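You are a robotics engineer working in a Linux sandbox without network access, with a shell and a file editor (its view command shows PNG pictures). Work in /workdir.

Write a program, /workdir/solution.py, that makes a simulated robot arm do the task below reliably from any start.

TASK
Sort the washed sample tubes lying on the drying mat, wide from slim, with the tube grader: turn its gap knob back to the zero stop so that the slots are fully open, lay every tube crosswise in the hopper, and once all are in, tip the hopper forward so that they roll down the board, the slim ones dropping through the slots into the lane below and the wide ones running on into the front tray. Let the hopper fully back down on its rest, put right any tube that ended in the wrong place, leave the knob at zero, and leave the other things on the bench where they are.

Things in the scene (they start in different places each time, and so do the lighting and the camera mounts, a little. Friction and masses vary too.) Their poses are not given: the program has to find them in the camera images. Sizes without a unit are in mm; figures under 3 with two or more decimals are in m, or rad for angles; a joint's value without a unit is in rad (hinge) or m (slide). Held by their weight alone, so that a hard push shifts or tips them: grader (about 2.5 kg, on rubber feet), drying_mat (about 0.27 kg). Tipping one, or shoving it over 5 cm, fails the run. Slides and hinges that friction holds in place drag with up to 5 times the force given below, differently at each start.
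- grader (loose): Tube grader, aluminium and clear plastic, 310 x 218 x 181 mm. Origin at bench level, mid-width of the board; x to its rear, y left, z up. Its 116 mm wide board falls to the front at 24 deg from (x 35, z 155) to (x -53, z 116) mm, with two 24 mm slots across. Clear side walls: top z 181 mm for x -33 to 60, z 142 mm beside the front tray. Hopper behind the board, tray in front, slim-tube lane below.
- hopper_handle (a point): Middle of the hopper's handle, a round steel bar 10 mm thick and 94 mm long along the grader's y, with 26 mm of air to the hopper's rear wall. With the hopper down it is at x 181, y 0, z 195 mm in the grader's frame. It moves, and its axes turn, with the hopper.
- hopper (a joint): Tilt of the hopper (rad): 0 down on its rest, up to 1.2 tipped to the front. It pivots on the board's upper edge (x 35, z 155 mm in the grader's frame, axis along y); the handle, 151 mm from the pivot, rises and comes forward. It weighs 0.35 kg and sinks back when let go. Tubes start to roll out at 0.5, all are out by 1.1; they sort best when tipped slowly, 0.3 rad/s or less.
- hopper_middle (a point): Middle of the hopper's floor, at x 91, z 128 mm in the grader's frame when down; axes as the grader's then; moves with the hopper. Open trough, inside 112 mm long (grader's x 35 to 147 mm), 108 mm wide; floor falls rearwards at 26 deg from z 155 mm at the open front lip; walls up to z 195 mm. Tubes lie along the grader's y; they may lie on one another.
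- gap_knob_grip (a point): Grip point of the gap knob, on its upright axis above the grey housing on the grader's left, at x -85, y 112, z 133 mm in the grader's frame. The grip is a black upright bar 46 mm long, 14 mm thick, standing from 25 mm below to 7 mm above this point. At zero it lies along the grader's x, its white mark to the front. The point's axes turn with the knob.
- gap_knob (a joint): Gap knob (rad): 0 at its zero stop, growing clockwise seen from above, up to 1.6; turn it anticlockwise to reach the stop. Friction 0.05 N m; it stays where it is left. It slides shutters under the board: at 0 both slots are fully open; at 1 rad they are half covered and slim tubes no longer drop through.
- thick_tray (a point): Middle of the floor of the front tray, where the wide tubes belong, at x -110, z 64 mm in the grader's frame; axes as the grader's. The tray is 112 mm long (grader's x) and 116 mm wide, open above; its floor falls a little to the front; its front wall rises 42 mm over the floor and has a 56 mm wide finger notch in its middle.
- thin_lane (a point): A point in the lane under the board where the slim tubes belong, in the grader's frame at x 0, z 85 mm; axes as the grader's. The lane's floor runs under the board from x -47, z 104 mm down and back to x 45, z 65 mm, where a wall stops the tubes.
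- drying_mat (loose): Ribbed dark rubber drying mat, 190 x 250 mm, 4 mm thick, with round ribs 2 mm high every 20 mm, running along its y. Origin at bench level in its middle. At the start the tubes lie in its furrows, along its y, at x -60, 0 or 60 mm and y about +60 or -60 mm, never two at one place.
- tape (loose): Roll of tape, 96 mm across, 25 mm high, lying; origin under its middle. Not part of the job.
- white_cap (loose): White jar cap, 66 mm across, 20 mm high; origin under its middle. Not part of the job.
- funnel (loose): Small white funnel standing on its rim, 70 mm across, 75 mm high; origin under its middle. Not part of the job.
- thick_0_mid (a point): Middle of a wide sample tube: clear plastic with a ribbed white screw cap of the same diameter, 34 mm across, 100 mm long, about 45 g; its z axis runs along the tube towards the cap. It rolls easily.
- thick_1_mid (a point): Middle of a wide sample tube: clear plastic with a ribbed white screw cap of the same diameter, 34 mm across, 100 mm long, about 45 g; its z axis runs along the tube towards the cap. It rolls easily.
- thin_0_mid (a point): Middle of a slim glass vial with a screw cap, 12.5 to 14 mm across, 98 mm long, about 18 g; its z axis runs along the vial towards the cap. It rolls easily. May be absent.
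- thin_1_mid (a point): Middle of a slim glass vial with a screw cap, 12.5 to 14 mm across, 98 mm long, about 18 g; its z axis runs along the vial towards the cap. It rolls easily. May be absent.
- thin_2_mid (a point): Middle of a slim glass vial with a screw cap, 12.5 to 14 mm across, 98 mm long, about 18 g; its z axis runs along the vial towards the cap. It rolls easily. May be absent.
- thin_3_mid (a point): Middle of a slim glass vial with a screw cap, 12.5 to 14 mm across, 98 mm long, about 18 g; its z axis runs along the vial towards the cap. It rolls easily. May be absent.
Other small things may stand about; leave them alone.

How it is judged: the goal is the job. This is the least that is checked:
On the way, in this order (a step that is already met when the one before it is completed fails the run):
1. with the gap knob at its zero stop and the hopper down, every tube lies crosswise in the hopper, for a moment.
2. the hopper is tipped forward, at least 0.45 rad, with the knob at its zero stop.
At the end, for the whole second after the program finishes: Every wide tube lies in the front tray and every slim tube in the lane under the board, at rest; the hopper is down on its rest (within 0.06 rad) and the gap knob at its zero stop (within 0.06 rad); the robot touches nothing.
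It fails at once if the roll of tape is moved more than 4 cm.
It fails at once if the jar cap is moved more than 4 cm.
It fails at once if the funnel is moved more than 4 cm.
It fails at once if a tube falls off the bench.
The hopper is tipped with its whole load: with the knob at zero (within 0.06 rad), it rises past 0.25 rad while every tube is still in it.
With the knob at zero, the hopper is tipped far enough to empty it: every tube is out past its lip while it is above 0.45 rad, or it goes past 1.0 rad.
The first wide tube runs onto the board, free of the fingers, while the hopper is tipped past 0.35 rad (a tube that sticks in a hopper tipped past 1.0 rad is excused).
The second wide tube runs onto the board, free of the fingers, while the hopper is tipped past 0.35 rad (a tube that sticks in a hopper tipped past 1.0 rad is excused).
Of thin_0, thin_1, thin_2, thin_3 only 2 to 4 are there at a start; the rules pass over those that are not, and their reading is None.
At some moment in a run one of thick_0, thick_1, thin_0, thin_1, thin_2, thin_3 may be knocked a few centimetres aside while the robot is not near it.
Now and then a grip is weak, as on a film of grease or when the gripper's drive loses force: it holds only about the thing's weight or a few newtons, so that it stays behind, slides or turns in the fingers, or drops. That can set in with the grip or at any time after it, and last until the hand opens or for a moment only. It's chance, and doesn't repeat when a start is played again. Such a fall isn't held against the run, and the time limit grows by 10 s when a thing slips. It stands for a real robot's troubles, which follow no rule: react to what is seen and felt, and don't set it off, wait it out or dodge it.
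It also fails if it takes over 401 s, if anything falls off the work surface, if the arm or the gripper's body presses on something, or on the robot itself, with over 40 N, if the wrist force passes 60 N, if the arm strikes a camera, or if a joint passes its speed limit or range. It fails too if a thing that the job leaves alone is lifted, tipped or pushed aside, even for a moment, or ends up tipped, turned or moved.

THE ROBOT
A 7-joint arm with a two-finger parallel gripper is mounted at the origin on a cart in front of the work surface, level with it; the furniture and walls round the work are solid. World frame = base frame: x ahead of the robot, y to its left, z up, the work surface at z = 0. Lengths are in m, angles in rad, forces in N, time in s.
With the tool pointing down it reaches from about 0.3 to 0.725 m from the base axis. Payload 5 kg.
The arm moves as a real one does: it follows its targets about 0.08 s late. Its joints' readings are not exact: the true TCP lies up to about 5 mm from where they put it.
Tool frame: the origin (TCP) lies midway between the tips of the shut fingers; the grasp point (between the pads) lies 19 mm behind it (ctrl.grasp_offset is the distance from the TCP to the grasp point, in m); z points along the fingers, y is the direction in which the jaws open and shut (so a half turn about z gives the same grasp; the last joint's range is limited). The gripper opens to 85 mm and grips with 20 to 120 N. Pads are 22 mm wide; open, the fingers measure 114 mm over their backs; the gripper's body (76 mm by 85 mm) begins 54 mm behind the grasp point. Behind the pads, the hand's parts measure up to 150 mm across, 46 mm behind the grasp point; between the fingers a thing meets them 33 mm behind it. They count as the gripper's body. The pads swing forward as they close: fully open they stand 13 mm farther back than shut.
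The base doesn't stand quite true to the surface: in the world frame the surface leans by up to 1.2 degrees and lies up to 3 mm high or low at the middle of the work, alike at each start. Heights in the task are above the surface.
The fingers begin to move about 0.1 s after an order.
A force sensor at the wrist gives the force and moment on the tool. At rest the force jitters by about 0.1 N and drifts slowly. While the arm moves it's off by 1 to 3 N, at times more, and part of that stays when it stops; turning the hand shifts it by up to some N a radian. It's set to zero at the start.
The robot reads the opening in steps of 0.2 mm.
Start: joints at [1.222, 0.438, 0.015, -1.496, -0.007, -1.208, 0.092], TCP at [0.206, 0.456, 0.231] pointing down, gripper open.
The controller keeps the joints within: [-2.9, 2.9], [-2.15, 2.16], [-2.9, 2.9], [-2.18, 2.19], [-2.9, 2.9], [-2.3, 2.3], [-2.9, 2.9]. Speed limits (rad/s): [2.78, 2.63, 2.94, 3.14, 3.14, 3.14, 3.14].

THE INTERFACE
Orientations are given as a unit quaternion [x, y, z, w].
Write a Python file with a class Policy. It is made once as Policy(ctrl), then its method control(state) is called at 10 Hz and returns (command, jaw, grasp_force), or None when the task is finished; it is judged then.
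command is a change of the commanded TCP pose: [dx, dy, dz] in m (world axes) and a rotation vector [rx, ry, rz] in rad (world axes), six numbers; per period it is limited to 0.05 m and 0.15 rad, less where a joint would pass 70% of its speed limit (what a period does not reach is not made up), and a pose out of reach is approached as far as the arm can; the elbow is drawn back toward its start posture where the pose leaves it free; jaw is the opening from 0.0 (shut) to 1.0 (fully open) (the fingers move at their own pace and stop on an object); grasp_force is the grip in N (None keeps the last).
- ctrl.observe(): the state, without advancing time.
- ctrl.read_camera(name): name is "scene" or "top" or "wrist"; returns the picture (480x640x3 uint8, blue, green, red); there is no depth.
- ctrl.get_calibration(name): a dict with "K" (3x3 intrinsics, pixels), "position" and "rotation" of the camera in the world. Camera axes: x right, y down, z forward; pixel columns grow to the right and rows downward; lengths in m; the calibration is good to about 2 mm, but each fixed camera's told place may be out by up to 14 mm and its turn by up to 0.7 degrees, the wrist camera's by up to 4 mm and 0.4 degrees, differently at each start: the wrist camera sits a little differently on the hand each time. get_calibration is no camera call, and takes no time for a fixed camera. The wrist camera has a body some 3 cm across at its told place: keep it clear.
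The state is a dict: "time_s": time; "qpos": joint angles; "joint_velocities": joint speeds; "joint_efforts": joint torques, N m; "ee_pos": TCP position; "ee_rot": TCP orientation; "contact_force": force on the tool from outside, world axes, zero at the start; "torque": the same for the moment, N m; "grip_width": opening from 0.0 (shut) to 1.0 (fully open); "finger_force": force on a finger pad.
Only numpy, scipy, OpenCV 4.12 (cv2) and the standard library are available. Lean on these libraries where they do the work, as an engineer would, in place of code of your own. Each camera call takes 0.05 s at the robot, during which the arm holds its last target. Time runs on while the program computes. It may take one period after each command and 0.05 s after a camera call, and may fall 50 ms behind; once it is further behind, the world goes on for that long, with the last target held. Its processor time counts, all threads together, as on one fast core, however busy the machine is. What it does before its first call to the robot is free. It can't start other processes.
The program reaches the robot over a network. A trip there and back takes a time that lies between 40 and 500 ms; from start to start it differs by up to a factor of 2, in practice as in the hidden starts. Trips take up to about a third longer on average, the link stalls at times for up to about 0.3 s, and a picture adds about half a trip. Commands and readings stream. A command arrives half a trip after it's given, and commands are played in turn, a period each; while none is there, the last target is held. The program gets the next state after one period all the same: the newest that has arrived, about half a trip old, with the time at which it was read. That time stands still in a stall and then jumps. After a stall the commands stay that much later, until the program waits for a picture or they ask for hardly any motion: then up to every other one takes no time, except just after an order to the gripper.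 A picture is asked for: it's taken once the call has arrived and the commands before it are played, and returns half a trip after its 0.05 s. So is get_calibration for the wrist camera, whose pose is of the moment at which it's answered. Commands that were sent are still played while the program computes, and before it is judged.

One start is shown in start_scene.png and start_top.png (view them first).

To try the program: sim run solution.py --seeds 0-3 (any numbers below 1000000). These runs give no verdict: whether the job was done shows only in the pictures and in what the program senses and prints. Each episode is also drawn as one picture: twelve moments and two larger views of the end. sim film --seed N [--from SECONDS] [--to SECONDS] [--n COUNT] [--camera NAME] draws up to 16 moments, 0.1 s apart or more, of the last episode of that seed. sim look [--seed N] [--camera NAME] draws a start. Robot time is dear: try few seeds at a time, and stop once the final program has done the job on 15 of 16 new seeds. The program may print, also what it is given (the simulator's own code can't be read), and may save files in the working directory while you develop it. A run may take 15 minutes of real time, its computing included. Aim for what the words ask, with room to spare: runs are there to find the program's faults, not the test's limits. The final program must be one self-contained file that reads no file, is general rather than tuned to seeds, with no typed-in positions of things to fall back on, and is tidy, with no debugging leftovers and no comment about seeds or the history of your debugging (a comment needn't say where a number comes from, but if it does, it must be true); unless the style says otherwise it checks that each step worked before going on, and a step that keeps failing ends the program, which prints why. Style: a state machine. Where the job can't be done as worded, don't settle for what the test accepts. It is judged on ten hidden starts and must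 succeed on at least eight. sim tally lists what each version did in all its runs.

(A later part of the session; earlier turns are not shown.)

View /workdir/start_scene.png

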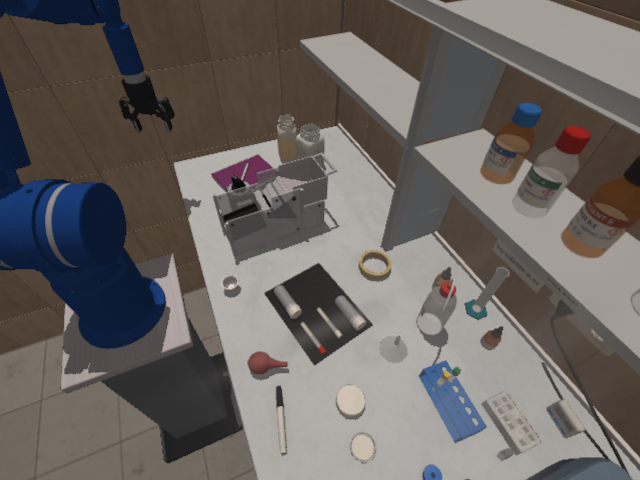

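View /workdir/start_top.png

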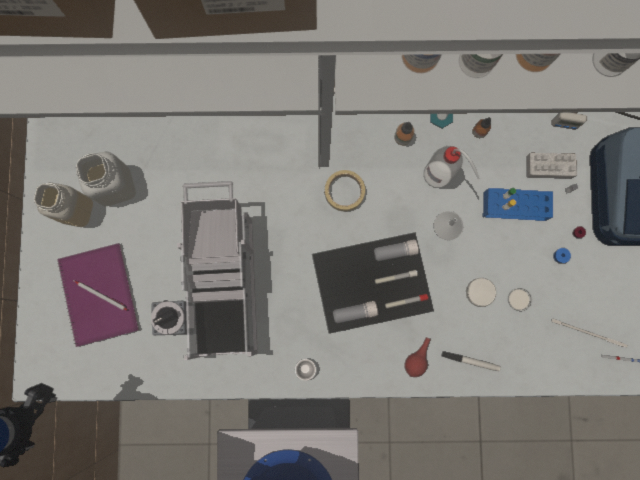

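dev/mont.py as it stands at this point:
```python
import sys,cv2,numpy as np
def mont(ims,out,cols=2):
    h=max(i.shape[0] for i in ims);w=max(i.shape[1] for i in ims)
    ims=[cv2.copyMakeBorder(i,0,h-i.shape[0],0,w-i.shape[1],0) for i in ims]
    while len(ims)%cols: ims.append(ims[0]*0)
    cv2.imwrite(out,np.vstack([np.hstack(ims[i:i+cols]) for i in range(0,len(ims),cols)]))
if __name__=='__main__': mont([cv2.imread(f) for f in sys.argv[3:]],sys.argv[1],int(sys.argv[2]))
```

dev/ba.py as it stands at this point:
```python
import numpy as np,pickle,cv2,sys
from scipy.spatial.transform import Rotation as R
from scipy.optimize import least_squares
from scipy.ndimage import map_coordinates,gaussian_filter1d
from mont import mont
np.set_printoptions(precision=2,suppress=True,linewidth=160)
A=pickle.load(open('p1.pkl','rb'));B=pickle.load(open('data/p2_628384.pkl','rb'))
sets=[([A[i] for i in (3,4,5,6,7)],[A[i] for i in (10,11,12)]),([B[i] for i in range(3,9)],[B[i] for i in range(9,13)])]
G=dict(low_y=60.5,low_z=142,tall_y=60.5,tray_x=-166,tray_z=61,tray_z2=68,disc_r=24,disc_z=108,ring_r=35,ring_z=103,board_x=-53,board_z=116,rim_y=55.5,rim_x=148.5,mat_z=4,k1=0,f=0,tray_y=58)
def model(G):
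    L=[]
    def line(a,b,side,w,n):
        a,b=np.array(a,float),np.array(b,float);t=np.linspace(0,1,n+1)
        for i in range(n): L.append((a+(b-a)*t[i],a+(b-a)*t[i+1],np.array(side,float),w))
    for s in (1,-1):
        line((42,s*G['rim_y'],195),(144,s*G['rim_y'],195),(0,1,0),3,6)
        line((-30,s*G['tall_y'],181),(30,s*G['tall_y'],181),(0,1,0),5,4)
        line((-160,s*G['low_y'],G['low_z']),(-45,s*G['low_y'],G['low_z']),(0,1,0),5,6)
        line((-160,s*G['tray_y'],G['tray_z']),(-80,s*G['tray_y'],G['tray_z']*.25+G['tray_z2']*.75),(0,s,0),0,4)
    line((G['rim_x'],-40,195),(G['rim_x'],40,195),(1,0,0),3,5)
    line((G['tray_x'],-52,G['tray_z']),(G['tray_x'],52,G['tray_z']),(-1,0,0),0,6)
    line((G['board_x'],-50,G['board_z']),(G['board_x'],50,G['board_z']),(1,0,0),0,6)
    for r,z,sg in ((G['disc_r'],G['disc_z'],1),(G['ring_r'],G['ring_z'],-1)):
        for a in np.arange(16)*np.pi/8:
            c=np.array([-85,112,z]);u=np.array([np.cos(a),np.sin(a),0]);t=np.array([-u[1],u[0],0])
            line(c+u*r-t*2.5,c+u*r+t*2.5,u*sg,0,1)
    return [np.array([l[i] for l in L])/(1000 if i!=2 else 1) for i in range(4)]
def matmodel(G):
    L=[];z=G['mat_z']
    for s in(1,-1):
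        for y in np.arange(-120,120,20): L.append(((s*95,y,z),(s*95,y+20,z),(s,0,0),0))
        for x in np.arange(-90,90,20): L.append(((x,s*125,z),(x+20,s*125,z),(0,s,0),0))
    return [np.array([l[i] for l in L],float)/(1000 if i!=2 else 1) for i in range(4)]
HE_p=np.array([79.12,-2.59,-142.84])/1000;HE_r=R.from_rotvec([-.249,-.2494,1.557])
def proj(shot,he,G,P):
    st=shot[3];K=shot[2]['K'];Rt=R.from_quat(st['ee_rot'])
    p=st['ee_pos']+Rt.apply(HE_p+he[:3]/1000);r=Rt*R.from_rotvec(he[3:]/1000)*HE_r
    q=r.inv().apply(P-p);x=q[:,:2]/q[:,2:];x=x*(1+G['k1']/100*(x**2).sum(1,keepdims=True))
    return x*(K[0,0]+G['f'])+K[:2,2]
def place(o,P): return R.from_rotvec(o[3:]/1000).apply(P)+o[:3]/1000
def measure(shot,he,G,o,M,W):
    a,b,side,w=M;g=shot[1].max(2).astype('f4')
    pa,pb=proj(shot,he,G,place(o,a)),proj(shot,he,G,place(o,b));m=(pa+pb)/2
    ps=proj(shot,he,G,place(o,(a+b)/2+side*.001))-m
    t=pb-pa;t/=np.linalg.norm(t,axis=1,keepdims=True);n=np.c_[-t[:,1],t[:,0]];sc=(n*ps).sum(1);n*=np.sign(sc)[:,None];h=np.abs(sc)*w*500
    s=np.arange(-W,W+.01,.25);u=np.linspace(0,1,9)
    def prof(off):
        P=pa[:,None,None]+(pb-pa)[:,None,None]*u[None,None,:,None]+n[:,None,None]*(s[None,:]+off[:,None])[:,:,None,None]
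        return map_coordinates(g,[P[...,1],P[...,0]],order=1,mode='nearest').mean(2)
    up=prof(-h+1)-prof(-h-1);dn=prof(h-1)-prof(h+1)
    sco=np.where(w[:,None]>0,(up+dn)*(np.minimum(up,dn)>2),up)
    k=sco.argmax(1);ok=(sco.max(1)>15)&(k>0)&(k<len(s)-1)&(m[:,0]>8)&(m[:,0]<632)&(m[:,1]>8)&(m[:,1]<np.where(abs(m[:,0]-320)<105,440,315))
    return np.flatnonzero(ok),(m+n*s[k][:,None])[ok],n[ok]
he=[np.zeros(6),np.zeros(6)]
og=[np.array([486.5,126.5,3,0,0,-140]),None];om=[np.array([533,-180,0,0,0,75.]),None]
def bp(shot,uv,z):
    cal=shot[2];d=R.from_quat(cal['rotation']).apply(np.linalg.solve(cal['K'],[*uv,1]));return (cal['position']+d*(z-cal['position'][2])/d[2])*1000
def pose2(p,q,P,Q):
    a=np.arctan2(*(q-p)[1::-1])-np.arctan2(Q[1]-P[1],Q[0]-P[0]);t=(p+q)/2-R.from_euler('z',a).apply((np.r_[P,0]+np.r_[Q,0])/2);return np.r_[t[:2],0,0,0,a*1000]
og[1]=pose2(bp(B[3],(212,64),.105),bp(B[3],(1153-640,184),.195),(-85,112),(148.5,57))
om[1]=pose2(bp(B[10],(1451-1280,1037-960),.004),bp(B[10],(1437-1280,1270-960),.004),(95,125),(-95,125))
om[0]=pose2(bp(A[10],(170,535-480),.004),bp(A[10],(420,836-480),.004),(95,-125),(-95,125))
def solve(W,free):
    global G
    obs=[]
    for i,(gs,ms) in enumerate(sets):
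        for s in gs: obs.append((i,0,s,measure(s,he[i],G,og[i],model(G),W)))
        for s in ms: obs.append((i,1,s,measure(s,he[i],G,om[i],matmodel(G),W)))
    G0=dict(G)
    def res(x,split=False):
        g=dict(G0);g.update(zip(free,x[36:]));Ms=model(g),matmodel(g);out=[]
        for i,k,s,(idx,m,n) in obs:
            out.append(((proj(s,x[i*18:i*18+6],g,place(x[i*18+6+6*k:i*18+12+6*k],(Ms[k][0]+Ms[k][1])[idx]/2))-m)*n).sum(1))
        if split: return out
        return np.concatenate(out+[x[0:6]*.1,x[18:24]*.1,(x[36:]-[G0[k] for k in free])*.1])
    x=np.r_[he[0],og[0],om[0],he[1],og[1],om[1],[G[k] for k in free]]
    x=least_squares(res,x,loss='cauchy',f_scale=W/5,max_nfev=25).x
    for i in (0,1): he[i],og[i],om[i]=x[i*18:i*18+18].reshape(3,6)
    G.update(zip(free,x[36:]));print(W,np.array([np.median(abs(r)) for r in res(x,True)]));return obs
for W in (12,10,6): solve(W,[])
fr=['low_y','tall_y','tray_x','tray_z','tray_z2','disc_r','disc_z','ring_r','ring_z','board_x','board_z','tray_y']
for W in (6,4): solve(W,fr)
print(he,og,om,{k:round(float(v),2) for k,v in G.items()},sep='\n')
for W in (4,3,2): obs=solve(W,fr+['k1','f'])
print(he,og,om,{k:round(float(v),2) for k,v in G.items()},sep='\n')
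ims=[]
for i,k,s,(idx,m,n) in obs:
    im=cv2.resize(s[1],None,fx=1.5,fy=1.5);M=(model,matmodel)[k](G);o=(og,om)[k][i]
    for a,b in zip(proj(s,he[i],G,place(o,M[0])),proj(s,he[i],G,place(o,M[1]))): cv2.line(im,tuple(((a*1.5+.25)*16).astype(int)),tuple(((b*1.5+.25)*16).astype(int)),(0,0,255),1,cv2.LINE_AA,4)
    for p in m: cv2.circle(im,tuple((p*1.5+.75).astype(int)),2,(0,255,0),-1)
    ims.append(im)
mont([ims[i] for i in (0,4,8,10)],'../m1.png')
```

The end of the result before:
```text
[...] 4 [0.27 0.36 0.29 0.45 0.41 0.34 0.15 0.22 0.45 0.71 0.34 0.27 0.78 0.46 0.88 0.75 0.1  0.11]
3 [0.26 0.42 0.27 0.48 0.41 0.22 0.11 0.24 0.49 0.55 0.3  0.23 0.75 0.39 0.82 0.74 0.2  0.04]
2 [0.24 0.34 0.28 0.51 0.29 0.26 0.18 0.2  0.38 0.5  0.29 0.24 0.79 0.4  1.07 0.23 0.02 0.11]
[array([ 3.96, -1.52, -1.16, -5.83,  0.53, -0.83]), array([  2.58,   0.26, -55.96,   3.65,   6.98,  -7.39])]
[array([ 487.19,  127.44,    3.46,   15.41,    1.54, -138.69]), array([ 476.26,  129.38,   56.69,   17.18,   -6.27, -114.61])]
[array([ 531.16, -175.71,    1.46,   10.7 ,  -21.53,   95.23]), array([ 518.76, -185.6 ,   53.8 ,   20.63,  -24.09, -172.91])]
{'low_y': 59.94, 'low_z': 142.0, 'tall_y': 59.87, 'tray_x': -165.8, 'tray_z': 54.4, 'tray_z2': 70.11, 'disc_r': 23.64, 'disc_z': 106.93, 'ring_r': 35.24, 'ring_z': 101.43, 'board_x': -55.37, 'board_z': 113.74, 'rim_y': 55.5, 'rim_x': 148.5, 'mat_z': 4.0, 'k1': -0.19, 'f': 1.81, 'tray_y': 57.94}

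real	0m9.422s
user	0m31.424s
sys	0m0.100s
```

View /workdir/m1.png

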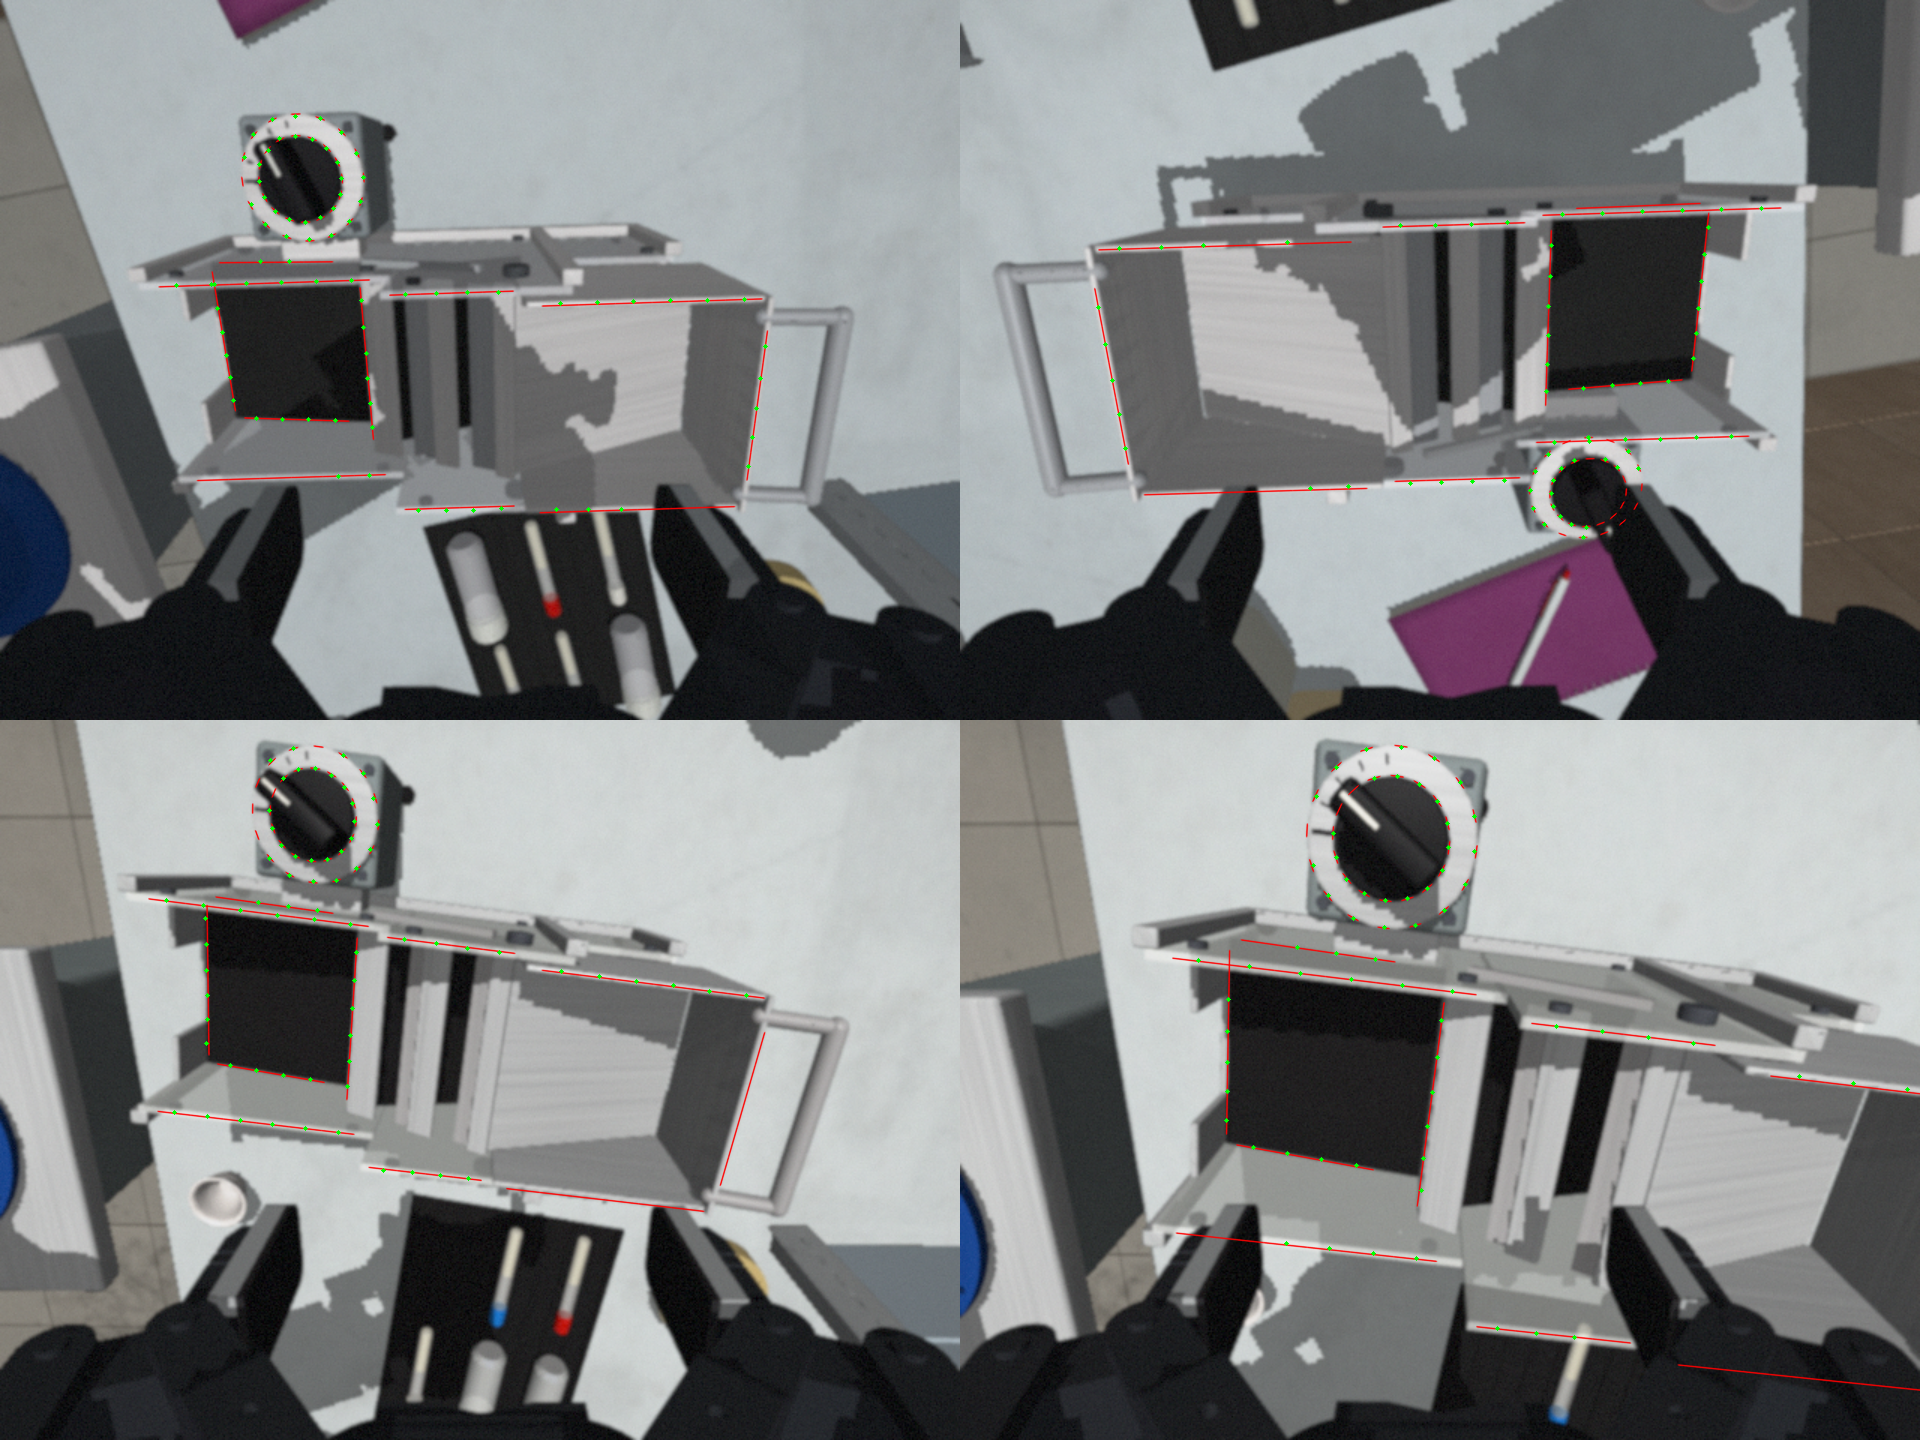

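```bash
cd /workdir; cat > dev/vision.py <<'E'
"""Sort sample tubes with the tube grader.

The top camera finds the grader and the mat roughly; everything the hand touches is then measured
with the wrist camera by fitting edge models. Policy is a state machine: each state is a generator
that yields one command per period and returns the next state. Lengths are in m, angles in rad.
"""
from collections import Counter, namedtuple
from enum import Enum, auto

import cv2
import numpy as np
from scipy.ndimage import map_coordinates
from scipy.optimize import least_squares
from scipy.spatial.transform import Rotation

MM = 1e-3
PERIOD = 0.1

# Gripper.
MAX_OPENING = 85 * MM
PAD_HALF_WIDTH = 11 * MM
PAD_SWING = 13 * MM
FINGER_THICKNESS = 14.5 * MM
REACH = (0.28, 0.73)

# Tubes and mat.
WIDE, SLIM = "wide", "slim"
RADIUS = {WIDE: 17 * MM, SLIM: 6.7 * MM}
HALF_LENGTH = {WIDE: 50 * MM, SLIM: 49 * MM}
MAT_HALF = np.array([95, 125]) * MM
MAT_TOP = 4 * MM

# Grader, in its own frame.
KNOB = np.array([-85, 112, 133]) * MM
KNOB_TOP = 140 * MM
PIVOT = np.array([35, 0, 155]) * MM
HANDLE = np.array([181, 0, 195]) * MM
HOPPER_REAR = 147 * MM
HOPPER_SLOPE = np.radians(26)
BOARD_SLOPE = np.radians(24)
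TRAY_MIDDLE = np.array([-110, 0, 64]) * MM
TRAY_SLOPE = np.radians(9)


# ---------------------------------------------------------------- geometry

def turn(axis, angle):
    return Rotation.from_euler(axis, angle).as_matrix()


def unit(v):
    return v / np.linalg.norm(v, axis=-1, keepdims=True)


def wrap(angle, period=2 * np.pi):
    return (angle + period / 2) % period - period / 2


class Frame:
    """A rigid transform from local to outer coordinates."""

    def __init__(self, pos=(0, 0, 0), rot=np.eye(3)):
        self.pos, self.rot = np.array(pos, float), rot

    def __call__(self, points):
        return np.asarray(points) @ self.rot.T + self.pos

    def __mul__(self, other):
        return Frame(self(other.pos), self.rot @ other.rot)

    def local(self, points):
        return (np.asarray(points) - self.pos) @ self.rot

    def inverse(self):
        return Frame(self.local(np.zeros(3)), self.rot.T)

    def moved(self, step):
        """This frame shifted by step[:3] and turned by step[3:], both in its own axes."""
        return self * Frame(step[:3], cv2.Rodrigues(np.array(step[3:], float))[0])

    @property
    def yaw(self):
        return np.arctan2(self.rot[1, 0], self.rot[0, 0])


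def quat_frame(pos, quat):
    return Frame(pos, Rotation.from_quat(quat).as_matrix())


class View:
    """A picture with the pose of the camera that took it."""

    def __init__(self, image, intrinsics, camera):
        self.image, self.K, self.camera = image, intrinsics, camera
        self.gray = image.max(axis=2).astype(np.float32)
        self.usable = np.ones(self.gray.shape, np.uint8)

    def project(self, points):
        p = self.camera.local(points)
        return p[..., :2] / p[..., 2:] * np.diag(self.K)[:2] + self.K[:2, 2]

    def lift(self, pixels, height):
        """World points at the given height that are seen at these pixels."""
        rays = np.c_[(pixels - self.K[:2, 2]) / np.diag(self.K)[:2], np.ones(len(pixels))]
        rays = rays @ self.camera.rot.T
        return self.camera.pos + rays * (height - self.camera.pos[2]) / rays[:, 2:]

    def sample(self, pixels, image=None):
        image = self.gray if image is None else image
        return map_coordinates(image, [pixels[..., 1], pixels[..., 0]], order=1, mode="nearest")

    def sees(self, pixels):
        return map_coordinates(self.usable, [pixels[..., 1], pixels[..., 0]], order=0) > 0

    def rectify(self, plane, half, image):
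        """The image on a frame's xy plane at 1 mm a pixel: columns along x, rows along y."""
        to_camera = self.camera.inverse() * plane
        corner = to_camera([-half[0], -half[1], 0])
        homography = self.K @ np.c_[to_camera.rot[:, :2] * MM, corner]
        size = tuple(int(round(2 * h / MM)) + 1 for h in half)
        return cv2.warpPerspective(image, homography, size, flags=cv2.INTER_LINEAR | cv2.WARP_INVERSE_MAP)


# ---------------------------------------------------------------- edge models

# Short straight pieces from a to b. A piece of width 0 is a step that is brighter towards `side`;
# any other is a bright strip of that width.
Edges = namedtuple("Edges", "a b side width")


def line(a, b, side, pieces, width=0):
    """Edge pieces along a line given in mm."""
    points = np.linspace(a, b, pieces + 1) * MM
    return Edges(points[:-1], points[1:], np.tile(np.array(side, float), (pieces, 1)),
                 np.full(pieces, width * MM))


def dial_circle(radius, height, outward):
    """Edge pieces round the knob's axis, in mm; outward is +1 if the outside is brighter."""
    angles = np.arange(16) * np.pi / 8
    radial = np.c_[np.cos(angles), np.sin(angles), 0 * angles]
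    along = np.cross([0, 0, 2.5 * MM], radial)
    middle = np.r_[KNOB[:2], height * MM] + radial * radius * MM
    return Edges(middle - along, middle + along, radial * outward, np.zeros(16))


def join(*parts):
    return Edges(*map(np.concatenate, zip(*parts)))


def placed(edges, frame):
    return Edges(frame(edges.a), frame(edges.b), edges.side @ frame.rot.T, edges.width)


DIAL_EDGES = join(dial_circle(23.7, 106.5, 1), dial_circle(35.2, 101, -1))
RIM_EDGES = join(line((148.5, -40, 195), (148.5, 40, 195), (1, 0, 0), 5, 3),
                 *[line((42, s * 55.5, 195), (144, s * 55.5, 195), (0, 1, 0), 6, 3) for s in (1, -1)])
BODY_EDGES = join(
    DIAL_EDGES,
    line((-166, -52, 54.5), (-166, 52, 54.5), (-1, 0, 0), 6),
    line((-55.4, -50, 113.5), (-55.4, 50, 113.5), (1, 0, 0), 6),
    *[line((-160, s * 58, 55), (-80, s * 58, 67), (0, s, 0), 4) for s in (1, -1)],
    *[line((-160, s * 60, 142), (-45, s * 60, 142), (0, 1, 0), 6, 4.5) for s in (1, -1)],
    *[line((-30, s * 60, 181), (30, s * 60, 181), (0, 1, 0), 4, 4.5) for s in (1, -1)])
GRADER_EDGES = join(BODY_EDGES, RIM_EDGES)
MAT_EDGES = join(*[line((s * 95, -120, 4), (s * 95, 120, 4), (s, 0, 0), 12) for s in (1, -1)],
                 *[line((-90, s * 125, 4), (90, s * 125, 4), (0, s, 0), 9) for s in (1, -1)])
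# Outline of the fully open pads in the tool frame, as the wrist camera sees it.
PAD_EDGES = join(*[part for s in (1, -1) for part in (
    line((8, s * 42.5, -13), (-7, s * 42.5, -13), (0, -s, 0), 4),
    line((-11, s * 42.5, -18), (-11, s * 42.5, -42), (0, -s, 0), 4),
    line((11, s * 43.5, -13), (11, s * 48.5, -13), (0, 0, 1), 2))])


def edge_normals(view, edges):
    """Pixel ends of each piece, its normal towards `side`, and pixels per metre that way."""
    a, b = view.project(edges.a), view.project(edges.b)
    middle = (edges.a + edges.b) / 2
    normal = unit(b - a) @ [[0, 1], [-1, 0]]
    scale = ((view.project(middle + edges.side * MM) - view.project(middle)) * normal).sum(1) / MM
    return a, b, normal * np.sign(scale)[:, None], np.abs(scale)


def measure_edges(view, edges, reach, contrast=12, signed=True):
    """Search `reach` pixels either side of each piece: which were found, where, and their normals."""
    a, b, normal, scale = edge_normals(view, edges)
    shifts = np.arange(-reach, reach + 0.1, 0.25)
    along = np.linspace(a, b, 7, axis=1)

    def rise(offset):
        across = normal[:, None] * (shifts + offset[:, None])[..., None]
        spots = along[:, None] + across[:, :, None]
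        step = normal[:, None, None]
        return (view.sample(spots + step) - view.sample(spots - step)).mean(2)

    half = scale * edges.width / 2
    score = rise(-half)
    if half.any():
        fall = -rise(half)
        score = np.where(half[:, None] > 0, (score + fall) * (np.minimum(score, fall) > 2), score)
    if not signed:
        score = np.abs(score)
    best = score.argmax(1)
    spots = (a + b) / 2 + normal * shifts[best, None]
    found = (score.max(1) > contrast) & (best > 0) & (best < len(shifts) - 1) & view.sees(spots)
    return found, spots, normal


def fit_edges(view, model, frame, freedom, reaches, **options):
    """Move a frame until model(frame) lies on the picture's edges.

    freedom is the expected error along and about each of the frame's axes (0 holds it fixed).
    Returns the frame and, for each piece, whether an edge was found on it.
    """
    freedom = np.array(freedom, float)
    x = np.zeros(6)

    def misfit(x):
        edges = model(frame.moved(x * freedom))
        return ((view.project((edges.a + edges.b) / 2) - spots) * normal).sum(1)

    for reach in reaches:
        found, spots, normal = measure_edges(view, model(frame.moved(x * freedom)), reach, **options)
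        x = least_squares(lambda x: np.r_[misfit(x)[found], 0.5 * x], x, loss="cauchy",
                          f_scale=reach / 4, max_nfev=12).x
    return frame.moved(x * freedom), found & (np.abs(misfit(x)) < 1.2)


def fit_rigid(view, edges, frame, freedom, reaches):
    frame, on_edge = fit_edges(view, lambda f: placed(edges, f), frame, freedom, reaches)
    return frame, on_edge.mean()


def search_level_pose(view, edges, frame, span, step, yaws, blur):
    """Try level shifts and turns of a frame; return the best score and frame by its step edges."""
    edges = Edges(*(part[edges.width == 0] for part in edges))
    smooth = cv2.GaussianBlur(np.log(view.gray + 25), (0, 0), blur)
    slope = np.dstack(np.gradient(smooth)[::-1]) * blur
    grid = np.arange(-span, span + step / 2, step)
    shifts = np.array([(x, y, 0) for x in grid for y in grid])
    centre = frame(((edges.a + edges.b) / 2).mean(0))
    best = (-np.inf, frame)
    for yaw in yaws:
        trial = Frame(centre, turn("z", yaw)) * Frame(-centre) * frame
        world = placed(edges, trial)
        normal = edge_normals(view, world)[2]
        pixels = view.project((world.a + world.b) / 2 + shifts[:, None])
        u, v = np.clip(np.rint(pixels), 0, np.array(smooth.shape[::-1]) - 1).astype(int).transpose(2, 0, 1)
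        scores = np.clip((slope[v, u] * normal).sum(2), -0.25, 0.25).mean(1)
        if scores.max() > best[0]:
            best = (scores.max(), Frame(trial.pos + shifts[scores.argmax()], trial.rot))
    return best


def locate(view, edges, guess):
    """Full pose of a thing in a wrist picture from a guess good to a few cm, and the share that fits."""
    _, frame = search_level_pose(view, edges, guess, 42 * MM, 3 * MM, np.radians(np.arange(-9, 10, 1.5)), 3)
    return fit_rigid(view, edges, frame, (5 * MM, 5 * MM, 8 * MM, 0.015, 0.015, 0.03), (8, 5, 3, 2))


# ---------------------------------------------------------------- finding things

def dark_patches(view, height):
    """Dark rectangles within the arm's reach: (frame with y along the longer side, size)."""
    dark = (view.gray < 0.42 * np.percentile(view.gray, 70)).astype(np.uint8)
    for contour in cv2.findContours(cv2.morphologyEx(dark, cv2.MORPH_OPEN, np.ones((3, 3))),
                                    cv2.RETR_EXTERNAL, cv2.CHAIN_APPROX_NONE)[0]:
        outline = view.lift(contour[:, 0].astype(float), height)[:, :2]
        centre, size, degrees = cv2.minAreaRect((outline / MM).astype(np.float32))
        centre = np.array(centre) * MM
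        if REACH[0] < np.hypot(*centre) < REACH[1] and centre[0] > 0:
            yaw = wrap(np.radians(degrees + 90 * (size[0] > size[1])), np.pi)
            yield Frame([*centre, 0], turn("z", yaw)), np.sort(size) * MM


def rough_mat(top):
    fits = [(np.abs(size - 2 * MAT_HALF).max(), frame) for frame, size in dark_patches(top, MAT_TOP)]
    error, frame = min(fits, key=lambda fit: fit[0], default=(np.inf, None))
    return frame if error < 0.05 else None


def rough_grader(top):
    """The grader, from its dark tray floor and the dial beside it."""
    best = (0.06, None)
    for patch, size in dark_patches(top, TRAY_MIDDLE[2]):
        if size[0] > 0.06 and size[1] < 0.17:
            for quarter in range(4):
                guess = patch * Frame(rot=turn("z", quarter * np.pi / 2)) * Frame([-TRAY_MIDDLE[0], 0, 0])
                fit = search_level_pose(top, BODY_EDGES, guess, 24 * MM, 2 * MM,
                                        np.radians(np.arange(-10, 11, 2)), 1.2)
                best = max(best, fit, key=lambda f: f[0])
    return best[1]


def read_knob(view, grader):
    """The knob's angle from the white mark on its grip, or None if the mark isn't seen."""
    def mark(frame):
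        return placed(line((-19, 0, 0), (-5, 0, 0), (0, 1, 0), 5, 2.6), frame)

    def pose(angle):
        return grader * Frame([*KNOB[:2], KNOB_TOP], turn("z", -angle))

    def contrast(angle):
        strips = np.linspace([(-17, y, 0) for y in (-4, 0, 4)], [(-6, y, 0) for y in (-4, 0, 4)], 12) * MM
        left, middle, right = view.sample(view.project(pose(angle)(strips))).T
        return np.percentile(middle - np.maximum(left, right), 25)

    angle = max(np.arange(-0.3, 1.9, 0.03), key=contrast)
    if contrast(angle) < 25:
        return None
    frame, _ = fit_edges(view, mark, pose(angle), (0, 0.3 * MM, 0, 0, 0, 0.2), (3, 2))
    return -(grader.inverse() * frame).yaw


# A tube's frame has its origin in the tube's middle and x along the tube.
Tube = namedtuple("Tube", "kind frame")


def tube_outline(view, kind, frame, span=(-0.85, 0.85)):
    """A tube's silhouette: 2 x 6 pieces along the given span of its length, then its two ends."""
    radius, half = RADIUS[kind], HALF_LENGTH[kind]
    eye = frame.local(view.camera.pos)
    up = unit(eye * [0, 1, 1])
    across = np.cross(up, [1, 0, 0])
    axis = np.outer(np.linspace(*span, 7) * half, [1, 0, 0])
    a = [axis[:-1] + s * radius * across for s in (1, -1)]
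    b = [axis[1:] + s * radius * across for s in (1, -1)]
    side = [np.tile(-s * across, (6, 1)) for s in (1, -1)]
    for s in (1, -1):
        end = np.array([s * half, 0, 0]) + up * 0.85 * radius * np.sign(half - s * eye[0])
        a.append([end - 0.3 * radius * across])
        b.append([end + 0.3 * radius * across])
        side.append([[-s, 0, 0]])
    return placed(Edges(*map(np.concatenate, (a, b, side)), np.zeros(14)), frame)


def fit_tube(view, tube, signed=True):
    """Refine a lying tube's place and heading; None if its outline isn't there."""
    frame, on_edge = tube.frame, None
    for freedom, reaches in (((6 * MM, 4 * MM, 0, 0, 0, 0.1), (9, 6)), ((4 * MM, 2 * MM, 0, 0, 0, 0.05), (5,))):
        frame, on_edge = fit_edges(view, lambda f: tube_outline(view, tube.kind, f), frame, freedom, reaches,
                                   signed=signed)
    found = measure_edges(view, tube_outline(view, tube.kind, frame), 4, signed=signed)[0]
    return Tube(tube.kind, frame) if found[:12].sum() >= 7 and found[12:].any() else None


def tube_candidates(view, surface, half, kind, yaws):
    """(score, tube) wherever a bright bar of a tube's size lies on the surface's xy plane."""
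    radius, length = RADIUS[kind] / MM, int(HALF_LENGTH[kind] / MM)
    margin = np.array([length + 6, radius + 6]) * MM
    level = np.log(view.gray + 25)
    found = []
    for yaw in yaws:
        plane = surface * Frame([0, 0, RADIUS[kind]], turn("z", yaw))
        extent = np.round((np.abs(turn("z", yaw)[:2, :2]) @ half + margin) / MM) * MM
        flat = view.rectify(plane, extent, level)
        seen = cv2.erode(view.rectify(plane, extent, view.usable), np.ones((5, 5)))

        def shifted(image, dx, dy):
            return np.roll(image, (-int(round(dy)), -int(round(dx))), (0, 1))

        def edge(rise, box, slack):
            return cv2.dilate(cv2.blur(np.clip(rise, -0.5, 0.5) * seen, box), np.ones(slack))

        across = shifted(flat, 0, 2) - shifted(flat, 0, -2)
        along = shifted(flat, 2, 0) - shifted(flat, -2, 0)
        long_box, end_box = (2 * length - 9, 1), (1, int(radius) | 1)
        sides = np.minimum(shifted(edge(across, long_box, (3, 1)), 0, -radius),
                           shifted(edge(-across, long_box, (3, 1)), 0, radius))
        ends = (shifted(edge(along, end_box, (1, 7)), -length - 1, 0)
                + shifted(edge(-along, end_box, (1, 7)), length + 1, 0)) / 2
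        score = cv2.GaussianBlur(1.5 * sides + 0.5 * ends, (0, 0), 1)
        for row, col in np.argwhere((score == cv2.dilate(score, np.ones((9, 41)))) & (score > 0.45)):
            frame = plane * Frame([col * MM - extent[0], row * MM - extent[1], 0])
            if (np.abs(surface.local(frame.pos)[:2]) <= half).all():
                found.append((score[row, col], Tube(kind, frame)))
    return found


def axis_points(tube, share=1.0):
    return tube.frame(np.outer(np.linspace(-share, share, 21) * HALF_LENGTH[tube.kind], [1, 0, 0]))


def level_distance(points, others):
    return np.linalg.norm(points[:, None, :2] - others[:, :2], axis=2).min()


def overlap(first, second):
    distance = level_distance(axis_points(first, 0.6), axis_points(second, 0.6))
    return distance < max(RADIUS[first.kind], RADIUS[second.kind]) + 2 * MM


def find_tubes(view, surface, half, yaws):
    """The tubes that lie on a dark surface, within `half` of its origin."""
    candidates = [c for kind in (WIDE, SLIM) for c in tube_candidates(view, surface, half, kind, yaws)]
    tubes = []
    for _, tube in sorted(candidates, key=lambda c: -c[0]):
        if not any(overlap(tube, other) for other in tubes):
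            tube = fit_tube(view, tube)
            if tube is not None:
                tubes.append(tube)
    return tubes
E
cat > dev/t1.py <<'E'
from vision import *
import pickle,time,glob
from mont import mont
np.set_printoptions(precision=2,suppress=True,linewidth=160)
A=pickle.load(open('p1.pkl','rb'));B=pickle.load(open('data/p2_628384.pkl','rb'))
def draw(im,v,E,col=(0,0,255)):
    for a,b in zip(v.project(E.a),v.project(E.b)): cv2.line(im,tuple((a*16).astype(int)),tuple((b*16).astype(int)),col,1,cv2.LINE_AA,4)
def show(f): return np.r_[f.pos*1000,Rotation.from_matrix(f.rot).as_euler('ZYX')*1000]
ims=[]
for S,gi,mi in ((A,(3,7),(10,12)),(B,(3,8),(9,10,11))):
    top=View(S[0][1],S[0][2]['K'],quat_frame(S[0][2]['position'],S[0][2]['rotation']))
    t=time.time();g0=rough_grader(top);m0=rough_mat(top);print(show(g0),show(m0),time.time()-t)
    c,im,cal,st=S[2];K=cal['K'];he=quat_frame(st['ee_pos'],st['ee_rot']).inverse()*quat_frame(cal['position'],cal['rotation'])
    for s in S[2:]:
        if s[0]=='wrist' and s[3]['grip_width']>.99:
            v=View(s[1],K,he);f,q=fit_rigid(v,PAD_EDGES,Frame(),(4*MM,)*3+(0,0,0),(12,6,3));print('pads',-f.pos*1000,q)
    v=View(im,K,he);f,q=fit_rigid(v,PAD_EDGES,Frame(),(4*MM,)*3+(0,0,0),(12,6,3));im=im.copy();draw(im,v,placed(PAD_EDGES,f));ims.append(im);he=f.inverse()*he
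    V=lambda i:View(S[i][1],K,quat_frame(S[i][2]['position'],S[i][2]['rotation']) * (quat_frame(st['ee_pos'],st['ee_rot']).inverse()*quat_frame(cal['position'],cal['rotation'])).inverse()*he)
    for i in gi:
        t=time.time();g,q=locate(V(i),GRADER_EDGES,g0);print('grader',show(g),q,read_knob(V(i),g),time.time()-t)
    for i in mi:
        t=time.time();v=V(i);m,q=locate(v,MAT_EDGES,m0);print('mat',show(m),q,time.time()-t)
        T=find_tubes(v,m*Frame([0,0,MAT_TOP]),MAT_HALF+.01,np.radians(np.arange(0,180,5)));im=v.image.copy()
        for u in T: print(u.kind,show(m.inverse()*u.frame));draw(im,v,tube_outline(v,*u))
        print(time.time()-t);ims.append(im)
mont(ims,'../m1.png',3)
for f in sorted(glob.glob('../pics/w*.png')):
    v=View(cv2.imread(f),K,quat_frame(st['ee_pos'],st['ee_rot']).inverse()*quat_frame(cal['position'],cal['rotation']));f,q=fit_rigid(v,PAD_EDGES,Frame(),(4*MM,)*3+(0,0,0),(12,6,3));print('pads',-f.pos*1000,q)
E
for s in 1 3 4 5 6 7 8 9; do f=$(sim look --seed $s --camera wrist | awk '{print $2}'); cp $f pics/w$s.png; done; cd dev; OMP_NUM_THREADS=1 python3 t1.py
```

View /workdir/m1.png

```text
[ 496.61  122.74    0.   -150.14    0.      0.  ] [ 534.45 -179.5     0.     81.94    0.      0.  ] 0.13021183013916016
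pads [ 2.15 -0.92  3.09] 0.8
pads [ 2.26 -0.95  3.11] 0.8
pads [ 2.18 -0.94  2.93] 0.8
pads [ 2.05 -0.95  2.95] 0.85
pads [ 2.13 -0.92  2.89] 0.8
pads [ 2.21 -0.97  3.15] 0.75
pads [ 2.14 -0.91  3.25] 0.8
grader [ 484.81  126.72    0.43 -137.22    7.22   17.47] 0.898876404494382 1.1158704603933685 0.11552047729492188
grader [ 489.42  128.64    0.71 -140.17   -5.54   16.22] 0.7528089887640449 None 0.10513949394226074
mat [ 532.3  -173.85   -1.66   94.59  -29.14   13.36] 1.0 0.07320070266723633
slim [   0.17  -66.95   10.7  1578.96    0.      0.  ]
slim [  -0.22   60.2    10.7  1562.37    0.      0.  ]
slim [ -59.55  -67.99   10.7  1585.78    0.      0.  ]
slim [  60.25   58.13   10.7  1569.81    0.      0.  ]
wide [  60.74  -59.81   21.   1552.13    0.      0.  ]
wide [ -61.23   65.36   21.   1556.09    0.      0.  ]
slim [ -99.37   84.84   10.7  1561.05    0.      0.  ]
0.5394341945648193
mat [ 529.87 -177.49   -1.64   93.69  -20.82    2.51] 0.9047619047619048 0.06839370727539062
slim [  -0.34   61.18   10.7  1579.84    0.      0.  ]
wide [ -61.08   64.62   21.   1557.94    0.      0.  ]
slim [  60.68   58.38   10.7  1559.59    0.      0.  ]
slim [   0.56  -65.93   10.7  1575.36    0.      0.  ]
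slim [ -59.91  -67.17   10.7  1548.13    0.      0.  ]
wide [  60.8   -60.98   21.   1536.48    0.      0.  ]
0.5192859172821045
[ 487.75  129.95    0.   -117.93    0.      0.  ] [ 527.23 -186.15    0.   -182.63    0.      0.  ] 0.2508988380432129
pads [ 3.07 -0.14  1.4 ] 0.8
pads [ 3.13 -0.16  1.5 ] 0.8
pads [ 2.99 -0.15  1.43] 0.8
pads [ 3.14 -0.15  1.49] 0.8
pads [ 3.17 -0.16  1.49] 0.8
pads [ 3.24 -0.14  1.54] 0.8
pads [ 3.11 -0.16  1.56] 0.8
pads [ 3.15 -0.15  1.46] 0.8
pads [ 3.12 -0.12  1.36] 0.8
pads [ 3.09 -0.17  1.54] 0.8
pads [ 3.24 -0.03  4.78] 0.55
grader [ 475.65  128.33    0.44 -120.32   -1.46   18.98] 0.8651685393258427 0.6139547547138294 0.11064600944519043
grader [ 475.53  132.      2.06 -120.86   -0.66   21.3 ] 0.8764044943820225 0.6178016606388872 0.11490631103515625
mat [ 516.84 -182.58   -1.22 -179.4   -21.94   20.2 ] 1.0 0.06801366806030273
slim [   0.23   63.48   10.7  1575.58    0.      0.  ]
slim [ -60.25  -60.11   10.7  1580.5     0.      0.  ]
slim [  61.15   66.39   10.7  1586.62    0.      0.  ]
wide [   0.02  -61.     21.   1573.18    0.      0.  ]
wide [  59.73  -66.     21.   1555.33    0.      0.  ]
slim [-67.95 129.96  10.7   25.94   0.     0.  ]
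0.49086594581604004
mat [ 517.78 -185.09   -1.69 -179.53  -21.21    9.92] 0.9285714285714286 0.06475949287414551
slim [ -60.45  -59.81   10.7  1578.29    0.      0.  ]
slim [   0.22   62.47   10.7  1566.22    0.      0.  ]
slim [  61.19   65.48   10.7  1572.      0.      0.  ]
wide [  -0.34  -58.46   21.   1582.75    0.      0.  ]
wide [  59.19  -66.78   21.   1559.74    0.      0.  ]
slim [-68.85 130.8   10.7   43.79   0.     0.  ]
0.5231838226318359
mat [ 519.07 -186.96   -1.32 -180.82  -23.33    8.88] 0.9285714285714286 0.07149863243103027
slim [ -60.29  -60.6    10.7  1590.24    0.      0.  ]
slim [  -0.2    62.2    10.7  1592.98    0.      0.  ]
slim [  61.08   65.86   10.7  1599.43    0.      0.  ]
wide [   0.21  -62.91   21.   1577.91    0.      0.  ]
wide [  59.84  -67.9    21.   1553.95    0.      0.  ]
slim [-70.9  133.08  10.7   59.59   0.     0.  ]
0.5399482250213623
pads [1.76 3.02 2.49] 0.8
pads [-0.18  0.21  3.44] 0.8
pads [ 1.55  0.36 -1.1 ] 0.6
pads [-2.57 -0.56  0.24] 0.8
pads [ 0.13 -0.88  4.79] 0.8
pads [0.12 1.4  2.88] 0.8
pads [1.01 1.77 2.89] 0.8
pads [ 0.25 -1.24  2.69] 0.8
```

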